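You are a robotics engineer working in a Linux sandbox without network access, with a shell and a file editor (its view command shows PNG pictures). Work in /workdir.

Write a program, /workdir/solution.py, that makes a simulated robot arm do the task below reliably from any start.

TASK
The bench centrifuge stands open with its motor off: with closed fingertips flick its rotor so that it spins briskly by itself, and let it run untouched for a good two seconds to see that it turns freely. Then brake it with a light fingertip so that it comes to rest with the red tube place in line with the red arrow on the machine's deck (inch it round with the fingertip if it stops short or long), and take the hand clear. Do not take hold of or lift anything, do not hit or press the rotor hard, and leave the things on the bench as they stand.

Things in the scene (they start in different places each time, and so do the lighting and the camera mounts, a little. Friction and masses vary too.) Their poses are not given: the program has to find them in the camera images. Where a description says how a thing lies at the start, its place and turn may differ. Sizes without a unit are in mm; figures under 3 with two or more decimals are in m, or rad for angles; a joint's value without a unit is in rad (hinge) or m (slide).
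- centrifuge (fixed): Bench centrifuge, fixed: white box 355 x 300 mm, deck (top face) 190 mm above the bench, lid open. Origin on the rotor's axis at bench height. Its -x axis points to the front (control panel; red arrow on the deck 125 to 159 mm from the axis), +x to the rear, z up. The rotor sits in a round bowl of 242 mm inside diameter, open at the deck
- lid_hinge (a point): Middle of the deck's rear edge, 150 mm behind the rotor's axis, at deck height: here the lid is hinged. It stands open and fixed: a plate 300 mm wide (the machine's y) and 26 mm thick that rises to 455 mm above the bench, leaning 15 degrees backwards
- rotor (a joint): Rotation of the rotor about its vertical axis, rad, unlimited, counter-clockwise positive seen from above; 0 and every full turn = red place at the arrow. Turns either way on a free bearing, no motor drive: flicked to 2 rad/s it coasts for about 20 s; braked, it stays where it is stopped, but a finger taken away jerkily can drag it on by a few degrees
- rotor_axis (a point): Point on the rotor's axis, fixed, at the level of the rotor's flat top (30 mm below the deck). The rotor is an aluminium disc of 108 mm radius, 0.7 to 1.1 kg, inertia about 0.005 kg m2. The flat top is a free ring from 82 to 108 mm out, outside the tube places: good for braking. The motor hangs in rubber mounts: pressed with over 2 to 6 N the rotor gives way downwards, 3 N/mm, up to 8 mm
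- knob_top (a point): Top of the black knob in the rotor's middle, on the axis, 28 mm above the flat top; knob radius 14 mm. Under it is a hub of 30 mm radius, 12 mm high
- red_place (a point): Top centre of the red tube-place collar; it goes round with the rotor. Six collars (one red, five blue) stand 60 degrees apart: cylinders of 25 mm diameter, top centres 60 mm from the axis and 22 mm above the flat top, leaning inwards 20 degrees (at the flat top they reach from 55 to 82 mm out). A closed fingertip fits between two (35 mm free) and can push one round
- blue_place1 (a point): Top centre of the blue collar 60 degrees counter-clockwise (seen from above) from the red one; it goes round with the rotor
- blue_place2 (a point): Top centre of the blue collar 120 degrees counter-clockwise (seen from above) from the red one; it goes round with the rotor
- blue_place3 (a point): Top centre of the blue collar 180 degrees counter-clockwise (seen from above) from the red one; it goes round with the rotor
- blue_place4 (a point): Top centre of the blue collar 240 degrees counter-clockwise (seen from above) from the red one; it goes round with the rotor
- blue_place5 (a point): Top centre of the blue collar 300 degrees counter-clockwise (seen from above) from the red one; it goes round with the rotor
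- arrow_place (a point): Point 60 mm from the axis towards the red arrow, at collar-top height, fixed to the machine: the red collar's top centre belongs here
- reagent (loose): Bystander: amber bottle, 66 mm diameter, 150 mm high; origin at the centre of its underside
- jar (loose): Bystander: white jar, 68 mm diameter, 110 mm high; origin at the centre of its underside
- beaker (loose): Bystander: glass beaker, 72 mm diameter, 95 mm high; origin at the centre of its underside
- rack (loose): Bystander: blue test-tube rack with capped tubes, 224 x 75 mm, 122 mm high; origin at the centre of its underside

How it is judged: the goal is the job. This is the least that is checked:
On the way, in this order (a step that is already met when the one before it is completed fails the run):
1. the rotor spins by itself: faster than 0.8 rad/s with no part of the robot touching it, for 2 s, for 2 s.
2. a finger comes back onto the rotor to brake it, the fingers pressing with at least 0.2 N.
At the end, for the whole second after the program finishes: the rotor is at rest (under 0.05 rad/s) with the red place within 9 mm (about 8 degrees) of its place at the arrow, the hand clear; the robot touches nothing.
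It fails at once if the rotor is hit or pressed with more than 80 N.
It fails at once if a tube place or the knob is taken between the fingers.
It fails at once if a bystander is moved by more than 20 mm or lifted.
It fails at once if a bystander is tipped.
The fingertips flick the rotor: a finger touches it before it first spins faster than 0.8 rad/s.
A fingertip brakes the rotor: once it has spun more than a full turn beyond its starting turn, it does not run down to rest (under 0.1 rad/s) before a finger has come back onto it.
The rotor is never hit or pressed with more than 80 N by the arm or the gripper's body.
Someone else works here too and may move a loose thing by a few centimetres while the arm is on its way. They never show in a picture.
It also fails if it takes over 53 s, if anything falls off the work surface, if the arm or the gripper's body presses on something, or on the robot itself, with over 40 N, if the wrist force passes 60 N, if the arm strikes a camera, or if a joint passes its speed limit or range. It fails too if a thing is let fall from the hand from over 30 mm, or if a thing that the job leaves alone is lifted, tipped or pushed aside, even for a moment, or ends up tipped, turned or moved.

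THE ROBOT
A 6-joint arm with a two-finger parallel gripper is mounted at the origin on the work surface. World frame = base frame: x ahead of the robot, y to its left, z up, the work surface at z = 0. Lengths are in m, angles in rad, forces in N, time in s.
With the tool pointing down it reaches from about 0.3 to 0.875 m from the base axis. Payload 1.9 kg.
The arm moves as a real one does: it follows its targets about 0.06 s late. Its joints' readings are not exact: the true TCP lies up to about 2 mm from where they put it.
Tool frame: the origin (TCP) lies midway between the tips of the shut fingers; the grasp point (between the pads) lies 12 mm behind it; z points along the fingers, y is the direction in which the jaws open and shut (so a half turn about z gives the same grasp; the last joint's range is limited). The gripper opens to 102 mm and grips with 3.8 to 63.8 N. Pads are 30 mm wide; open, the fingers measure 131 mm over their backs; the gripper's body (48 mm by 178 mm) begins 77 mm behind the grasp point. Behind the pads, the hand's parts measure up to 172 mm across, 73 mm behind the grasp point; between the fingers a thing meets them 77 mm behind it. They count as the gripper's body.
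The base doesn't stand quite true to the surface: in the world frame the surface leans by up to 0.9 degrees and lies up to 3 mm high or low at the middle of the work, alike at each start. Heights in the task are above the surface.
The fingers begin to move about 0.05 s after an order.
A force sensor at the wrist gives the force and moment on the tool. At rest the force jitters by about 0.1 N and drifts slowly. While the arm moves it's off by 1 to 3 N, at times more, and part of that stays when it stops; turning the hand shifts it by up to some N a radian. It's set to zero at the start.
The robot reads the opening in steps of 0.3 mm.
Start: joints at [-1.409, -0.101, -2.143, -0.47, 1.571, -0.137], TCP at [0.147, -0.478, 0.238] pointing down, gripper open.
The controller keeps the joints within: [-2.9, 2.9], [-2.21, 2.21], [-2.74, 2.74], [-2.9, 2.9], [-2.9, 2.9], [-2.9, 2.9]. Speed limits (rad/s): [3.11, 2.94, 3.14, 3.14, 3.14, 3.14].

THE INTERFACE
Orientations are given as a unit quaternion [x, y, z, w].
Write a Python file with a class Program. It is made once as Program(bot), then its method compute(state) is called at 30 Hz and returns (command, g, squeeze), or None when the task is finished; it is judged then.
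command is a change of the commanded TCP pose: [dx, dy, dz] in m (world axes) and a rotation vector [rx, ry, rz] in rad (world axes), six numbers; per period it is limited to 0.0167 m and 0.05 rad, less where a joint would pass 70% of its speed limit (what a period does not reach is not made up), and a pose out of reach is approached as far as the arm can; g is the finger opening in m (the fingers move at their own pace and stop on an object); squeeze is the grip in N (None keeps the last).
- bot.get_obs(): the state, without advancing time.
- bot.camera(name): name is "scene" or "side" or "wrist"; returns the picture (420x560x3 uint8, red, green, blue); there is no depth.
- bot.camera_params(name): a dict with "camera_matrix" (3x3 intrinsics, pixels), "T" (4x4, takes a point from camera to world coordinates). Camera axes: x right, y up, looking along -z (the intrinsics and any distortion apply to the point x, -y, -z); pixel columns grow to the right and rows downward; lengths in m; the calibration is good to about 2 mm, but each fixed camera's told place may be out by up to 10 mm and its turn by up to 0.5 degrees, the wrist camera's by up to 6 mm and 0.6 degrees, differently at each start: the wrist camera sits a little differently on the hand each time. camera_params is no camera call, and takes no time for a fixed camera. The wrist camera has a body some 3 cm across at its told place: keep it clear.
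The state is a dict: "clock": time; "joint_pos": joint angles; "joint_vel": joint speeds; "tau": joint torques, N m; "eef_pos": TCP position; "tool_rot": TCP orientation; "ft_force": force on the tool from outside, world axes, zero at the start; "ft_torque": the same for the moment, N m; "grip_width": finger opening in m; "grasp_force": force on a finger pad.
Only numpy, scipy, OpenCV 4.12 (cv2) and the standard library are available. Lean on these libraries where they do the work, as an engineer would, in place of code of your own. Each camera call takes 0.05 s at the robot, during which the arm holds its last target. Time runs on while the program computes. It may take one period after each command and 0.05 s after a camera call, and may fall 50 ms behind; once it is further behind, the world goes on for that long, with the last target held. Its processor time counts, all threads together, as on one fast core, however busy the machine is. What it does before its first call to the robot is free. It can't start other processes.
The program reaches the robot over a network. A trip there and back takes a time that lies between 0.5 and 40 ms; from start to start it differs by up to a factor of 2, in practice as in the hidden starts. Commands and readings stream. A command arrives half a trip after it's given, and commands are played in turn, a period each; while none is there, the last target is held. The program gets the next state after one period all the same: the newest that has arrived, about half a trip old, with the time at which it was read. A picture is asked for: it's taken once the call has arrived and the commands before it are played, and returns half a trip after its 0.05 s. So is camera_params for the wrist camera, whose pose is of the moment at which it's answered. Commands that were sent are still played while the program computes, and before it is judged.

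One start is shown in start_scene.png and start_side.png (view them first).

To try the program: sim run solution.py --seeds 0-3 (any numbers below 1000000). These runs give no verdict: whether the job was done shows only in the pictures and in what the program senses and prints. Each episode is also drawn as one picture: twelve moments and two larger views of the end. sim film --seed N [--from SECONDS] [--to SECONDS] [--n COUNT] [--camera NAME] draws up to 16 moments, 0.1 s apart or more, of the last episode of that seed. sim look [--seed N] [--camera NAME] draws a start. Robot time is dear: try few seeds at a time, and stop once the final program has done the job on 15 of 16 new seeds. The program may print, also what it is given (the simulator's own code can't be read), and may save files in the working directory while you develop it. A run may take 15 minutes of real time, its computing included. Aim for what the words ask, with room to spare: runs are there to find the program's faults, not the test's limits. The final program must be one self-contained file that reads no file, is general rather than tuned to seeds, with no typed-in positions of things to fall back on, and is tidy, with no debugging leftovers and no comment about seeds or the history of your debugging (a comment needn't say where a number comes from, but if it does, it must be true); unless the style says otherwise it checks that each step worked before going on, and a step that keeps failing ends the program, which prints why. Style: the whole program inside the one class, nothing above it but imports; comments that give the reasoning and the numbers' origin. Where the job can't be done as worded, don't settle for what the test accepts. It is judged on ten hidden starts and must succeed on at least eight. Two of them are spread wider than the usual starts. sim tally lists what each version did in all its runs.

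```bash
cd /workdir; ls -la; sim --help; nproc; python3 -c "import cv2,scipy;print(cv2.__version__,scipy.__version__)"
```

View /workdir/start_scene.png

View /workdir/start_side.png

```text
total 640
drwxr-xr-x  3 agent agent   4096 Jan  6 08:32 .
drwxr-xr-x 23 root  root    4096 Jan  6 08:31 ..
drwxr-xr-x  2 agent agent   4096 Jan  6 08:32 pics
-rw-r--r--  1 agent agent 315952 Jan  1  1970 start_scene.png
-rw-r--r--  1 agent agent 321401 Jan  1  1970 start_side.png
usage: sim [-h] {run,look,film,tally} ...

positional arguments:
  {run,look,film,tally}

options:
  -h, --help            show this help message and exit
4
4.12.0 1.16.1
```

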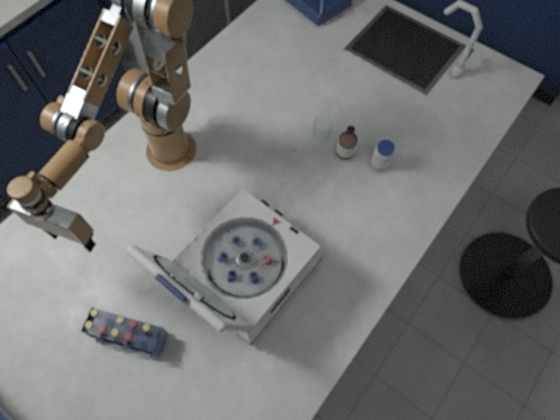

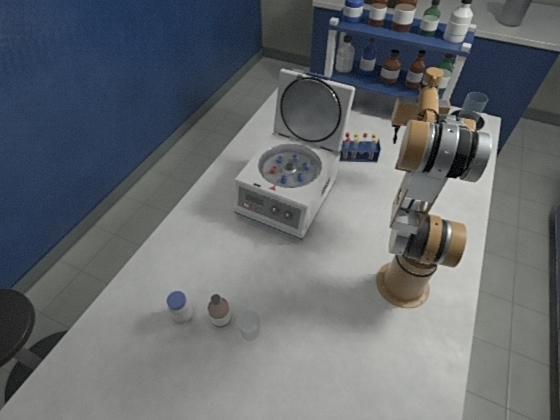

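```bash
cd /workdir; for c in run look film tally; do sim $c --help; done; for s in 0 1 2 3 4 5; do sim look --seed $s; done; ls pics
```

```text
usage: sim run [-h] [--seeds SEEDS] [--film] program

positional arguments:
  program

options:
  -h, --help     show this help message and exit
  --seeds SEEDS
  --film
usage: sim look [-h] [--seed SEED] [--camera CAMERA]

options:
  -h, --help       show this help message and exit
  --seed SEED
  --camera CAMERA
usage: sim film [-h] [--seed SEED] [--from START] [--to STOP] [--n N]
                [--camera CAMERA]

options:
  -h, --help       show this help message and exit
  --seed SEED
  --from START
  --to STOP
  --n N
  --camera CAMERA
usage: sim tally [-h] [program]

positional arguments:
  program

options:
  -h, --help  show this help message and exit
picture: /workdir/pics/look_1.png
picture: /workdir/pics/look_2.png
picture: /workdir/pics/look_3.png
picture: /workdir/pics/look_4.png
picture: /workdir/pics/look_5.png
picture: /workdir/pics/look_6.png
look_1.png
look_2.png
look_3.png
look_4.png
look_5.png
look_6.png
```

```bash
cd /workdir; python3 -c "
import cv2,numpy as np
im=[cv2.imread(f'pics/look_{i}.png') for i in range(1,7)]
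print(im[0].shape)
cv2.imwrite('m.png',np.vstack([np.hstack(im[:3]),np.hstack(im[3:])]))"
```

View /workdir/m.png

```text
(420, 560, 3)
```

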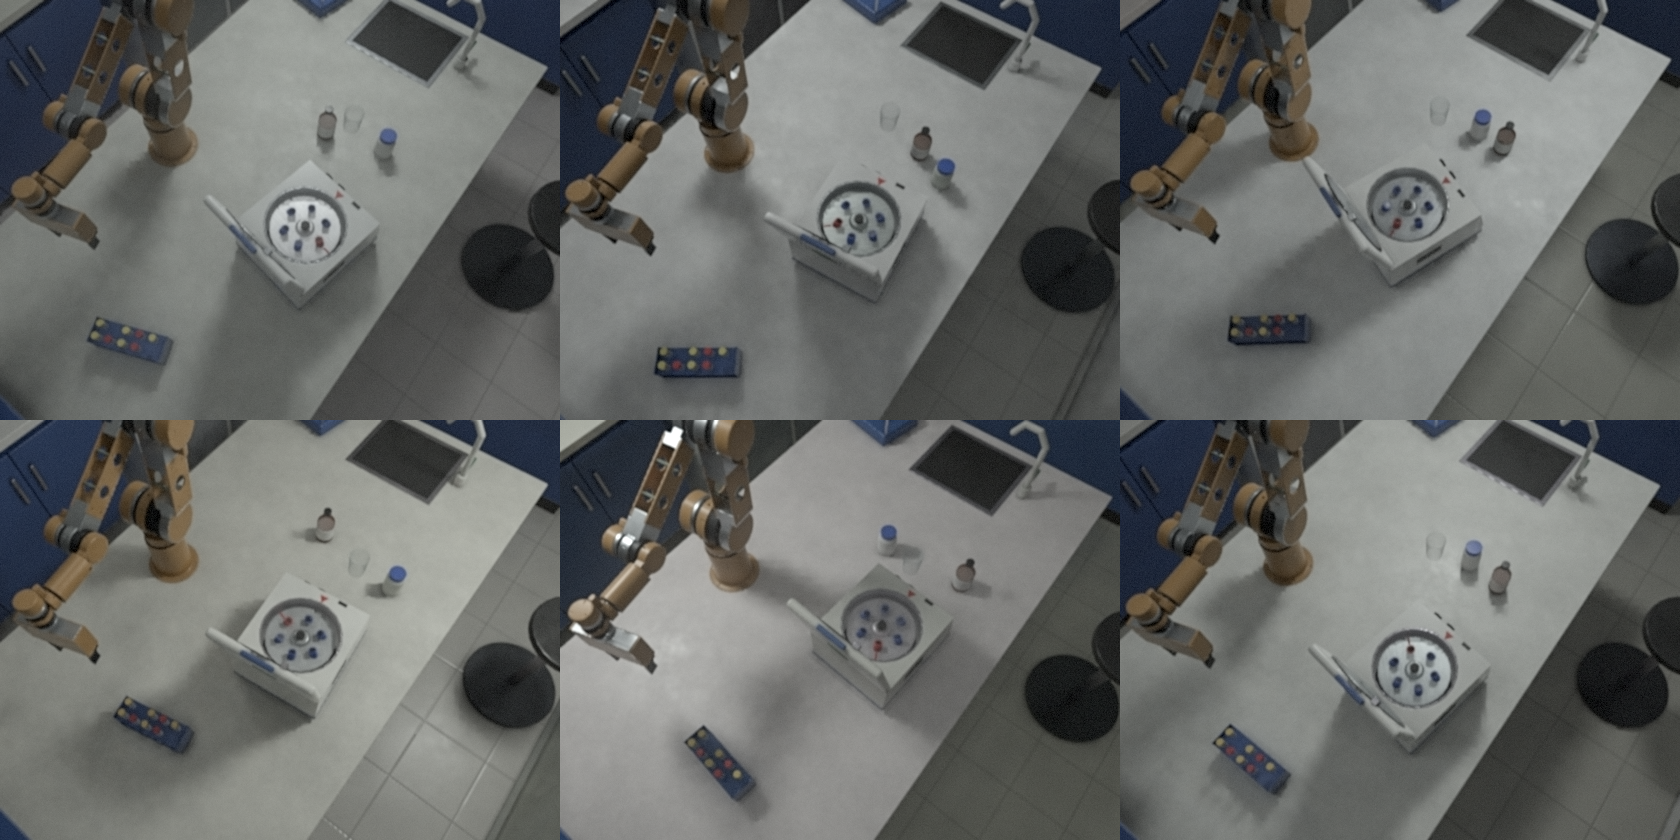

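```bash
cd /workdir; mkdir -p d; cat > p0.py <<'E'
import numpy as np, cv2, pickle, time, os
class Program:
    def __init__(s,bot):
        s.bot=bot
    def compute(s,st):
        np.set_printoptions(precision=4,suppress=True)
        print(st)
        o={'st':st}
        for n in ['scene','side','wrist']:
            o[n]=(s.bot.camera(n),s.bot.camera_params(n)); print(n,o[n][1], s.bot.get_obs()['clock'])
        k=len(os.listdir('/workdir/d'))
        pickle.dump(o,open(f'/workdir/d/s{k:02d}.pkl','wb'))
        return None
E
sim run p0.py --seeds 0; ls d pics
```

```text
seed 0: ran (1.46 s)
  peaks (forces smoothed over 0.04 s; joint_speed as a share of its limit): {'wrist_N': 0.02, 'joint_speed': 0.0}
  printed:
    {'clock': 0.0, 'joint_pos': array([-1.409 , -0.1009, -2.1434, -0.4698,  1.5708, -0.137 ]), 'joint_vel': array([ 0.0016, -0.0007, -0.0036, -0.0011, -0.0025,  0.0003]), 'tau': array([  0.1824, -15.4585,  19.2927,  -4.5067,   0.0183,   0.0022]), 'eef_pos': array([ 0.1471, -0.4773,  0.2377]), 'tool_rot': array([ 0.8045, -0.594 , -0.0007, -0.0007]), 'ft_force': array([0., 0., 0.]), 'ft_torque': array([-0.    , -0.0005,  0.0003]), 'grasp_force': 0.0, 'grip_width': 0.10207000000000001}
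    scene {'camera_matrix': array([[459.824 ,   0.    , 277.5622],
           [  0.    , 459.824 , 215.0735],
           [  0.    ,   0.    ,   1.    ]]), 'T': array([[ 0.7963, -0.5427,  0.2674,  0.901 ],
           [ 0.6049,  0.7212, -0.3375, -0.5233],
           [-0.0097,  0.4305,  0.9025,  1.4451],
           [ 0.    ,  0.    ,  0.    ,  1.    ]])} 0.05
    side {'camera_matrix': array([[363.5399,   0.    , 278.977 ],
           [  0.    , 363.5399, 207.6896],
           [  0.    ,   0.    ,   1.    ]]), 'T': array([[-0.8933,  0.357 , -0.2732,  0.1603],
           [-0.4487, -0.6725,  0.5885,  0.7422],
           [ 0.0264,  0.6483,  0.7609,  1.1408],
           [ 0.    ,  0.    ,  0.    ,  1.    ]])} 0.1
    wrist {'camera_matrix': array([[291.5577,   0.    , 279.4835],
           [  0.    , 291.5577, 206.4429],
           [  0.    ,   0.    ,   1.    ]]), 'T': array([[-0.9556,  0.286 ,  0.0706,  0.1797],
           [-0.2946, -0.9281, -0.2278, -0.5391],
           [ 0.0004, -0.2385,  0.9711,  0.4074],
           [ 0.    ,  0.    ,  0.    ,  1.    ]])} 0.1583
1 run
d:
s00.pkl

pics:
look_1.png
look_2.png
look_3.png
look_4.png
look_5.png
look_6.png
```

```bash
cd /workdir; sim run p0.py --seeds 1-11 >/dev/null; python3 -c "
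import pickle,cv2,numpy as np,glob
from scipy.spatial.transform import Rotation as R
L=[pickle.load(open(f,'rb')) for f in sorted(glob.glob('d/s*.pkl'))]
o=L[0]
Rt=R.from_quat(o['st']['tool_rot']).as_matrix();print(Rt)
for o in L[:4]:
  T=o['wrist'][1]['T'];print(Rt.T@(T[:3,3]-o['st']['eef_pos']),(Rt.T@T[:3,:3]).round(3), o['scene'][1]['T'][:3,3],o['side'][1]['T'][:3,3])
cv2.imwrite('m.png',np.vstack([np.hstack([o['scene'][0] for o in L[6:9]]),np.hstack([o['scene'][0] for o in L[9:12]]),np.hstack([L[0]['wrist'][0],L[0]['side'][0],L[1]['side'][0]])])[...,::-1])
"
```

View /workdir/m.png

```text
[[ 2.94389236e-01 -9.55685557e-01 -3.06416719e-04]
 [-9.55683782e-01 -2.94389285e-01  1.85926681e-03]
 [-1.86708023e-03 -2.54510645e-04 -9.99998225e-01]]
[ 0.06831319 -0.01305776 -0.16984656] [[ 0.     0.972  0.237]
 [ 1.    -0.    -0.001]
 [-0.001  0.237 -0.972]] [ 0.90097033 -0.52333116  1.44506591] [0.16029625 0.74216796 1.14081858]
[ 0.0683261  -0.01303926 -0.16987046] [[ 0.     0.972  0.237]
 [ 1.    -0.    -0.001]
 [-0.001  0.237 -0.972]] [ 0.91929095 -0.52846298  1.4281715 ] [0.13979125 0.76985258 1.14372648]
[ 0.06831769 -0.01305122 -0.16986255] [[ 0.     0.972  0.237]
 [ 1.    -0.    -0.001]
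 [-0.001  0.237 -0.972]] [ 0.91813293 -0.51253482  1.42572605] [0.15831366 0.76189922 1.17976284]
[ 0.06832054 -0.01305228 -0.16986505] [[ 0.     0.972  0.237]
 [ 1.    -0.    -0.001]
 [-0.001  0.237 -0.972]] [ 0.90534121 -0.54577062  1.40432043] [0.15983678 0.75639545 1.1568228 ]
```

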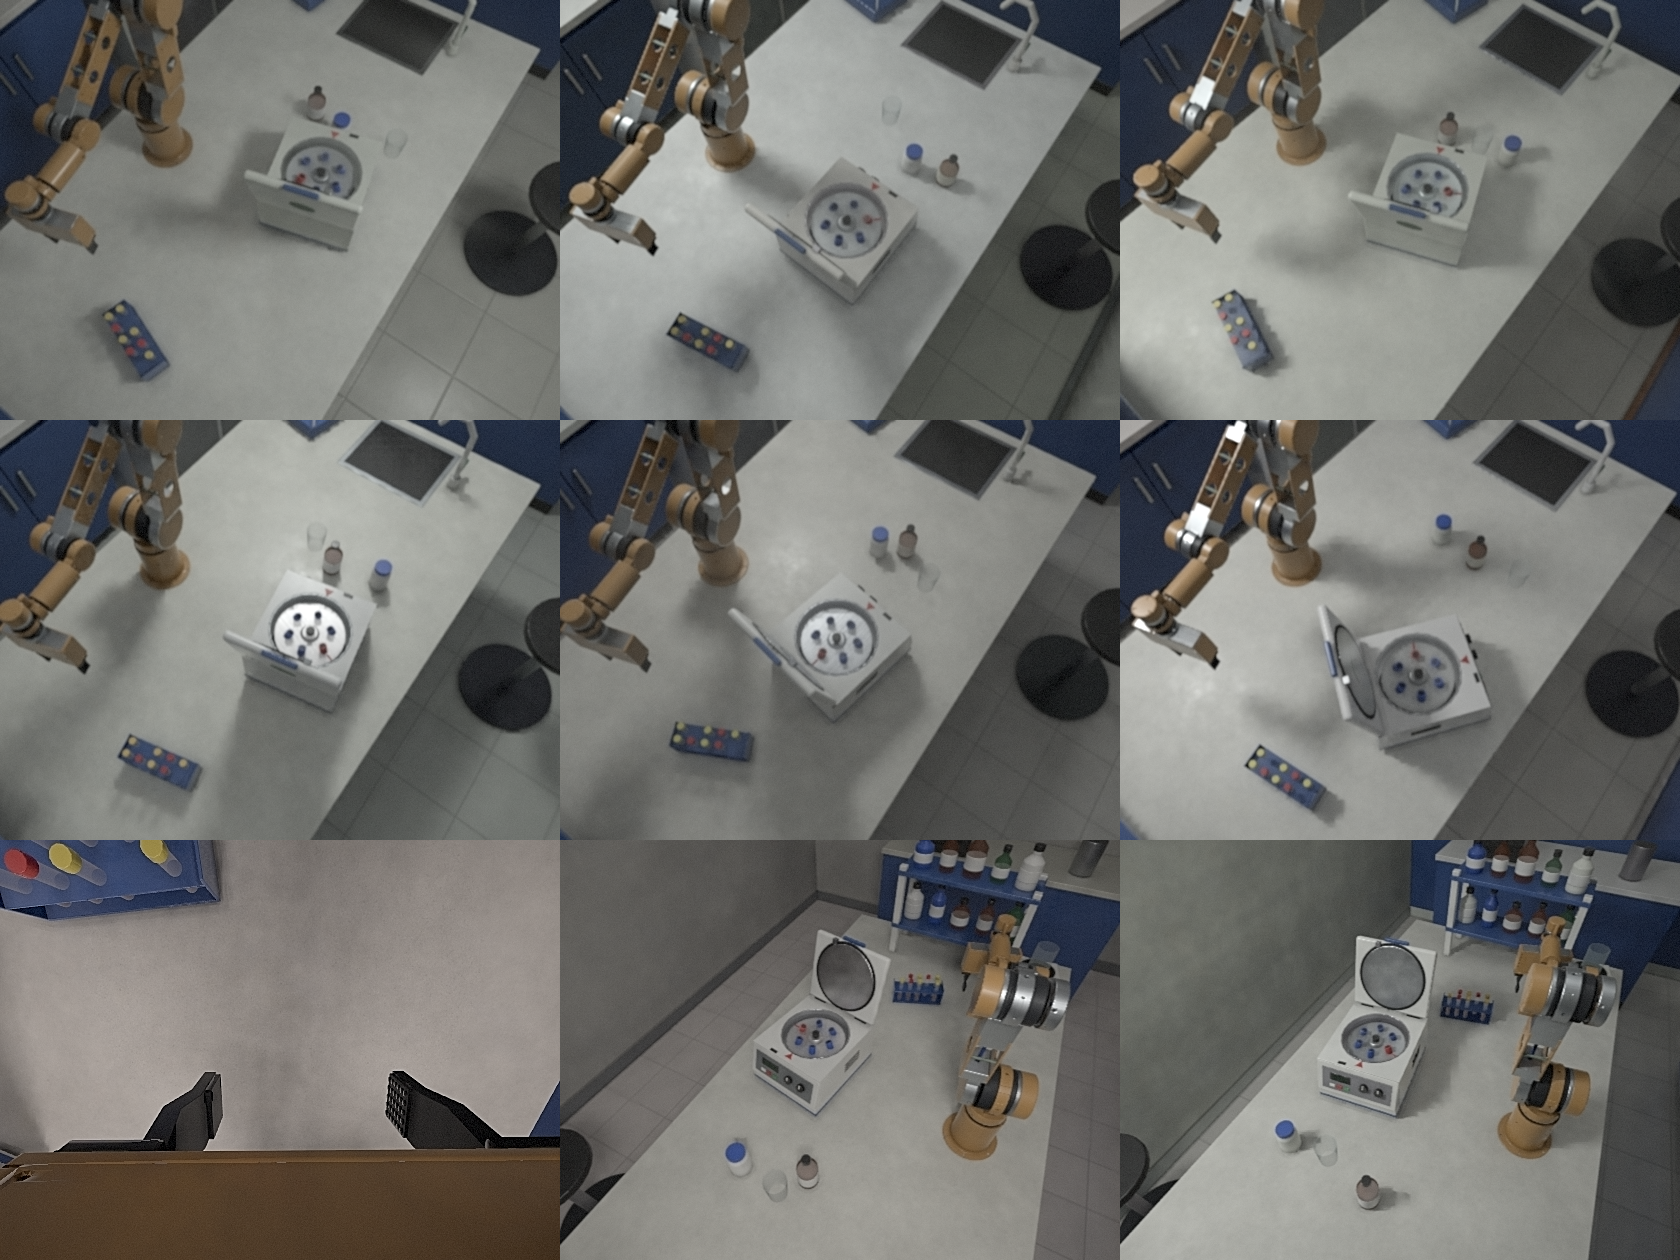

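```bash
cd /workdir; cat > v1.py <<'E'
import pickle,cv2,numpy as np,glob
L=[pickle.load(open(f,'rb')) for f in sorted(glob.glob('d/s*.pkl'))]
def warp(im,p,z,x0,y0,res,n):
    T=np.linalg.inv(p['T']);P=p['camera_matrix']@np.diag([1,-1,-1])@T[:3]
    H=P@np.array([[res,0,x0],[0,res,y0],[0,0,z],[0,0,1]])
    return cv2.warpPerspective(im,H,n,flags=cv2.INTER_LINEAR|cv2.WARP_INVERSE_MAP)
rows=[]
for c in ['scene','side']:
  ims=[warp(*o[c],0.175,0.2,-0.4,0.002,(300,300)) for o in L]
  rows+= [np.hstack(ims[:6]),np.hstack(ims[6:12])]
cv2.imwrite('m.png',np.vstack([rows[0],rows[2],rows[1],rows[3]])[...,::-1])
E
python3 v1.py
```

View /workdir/m.png

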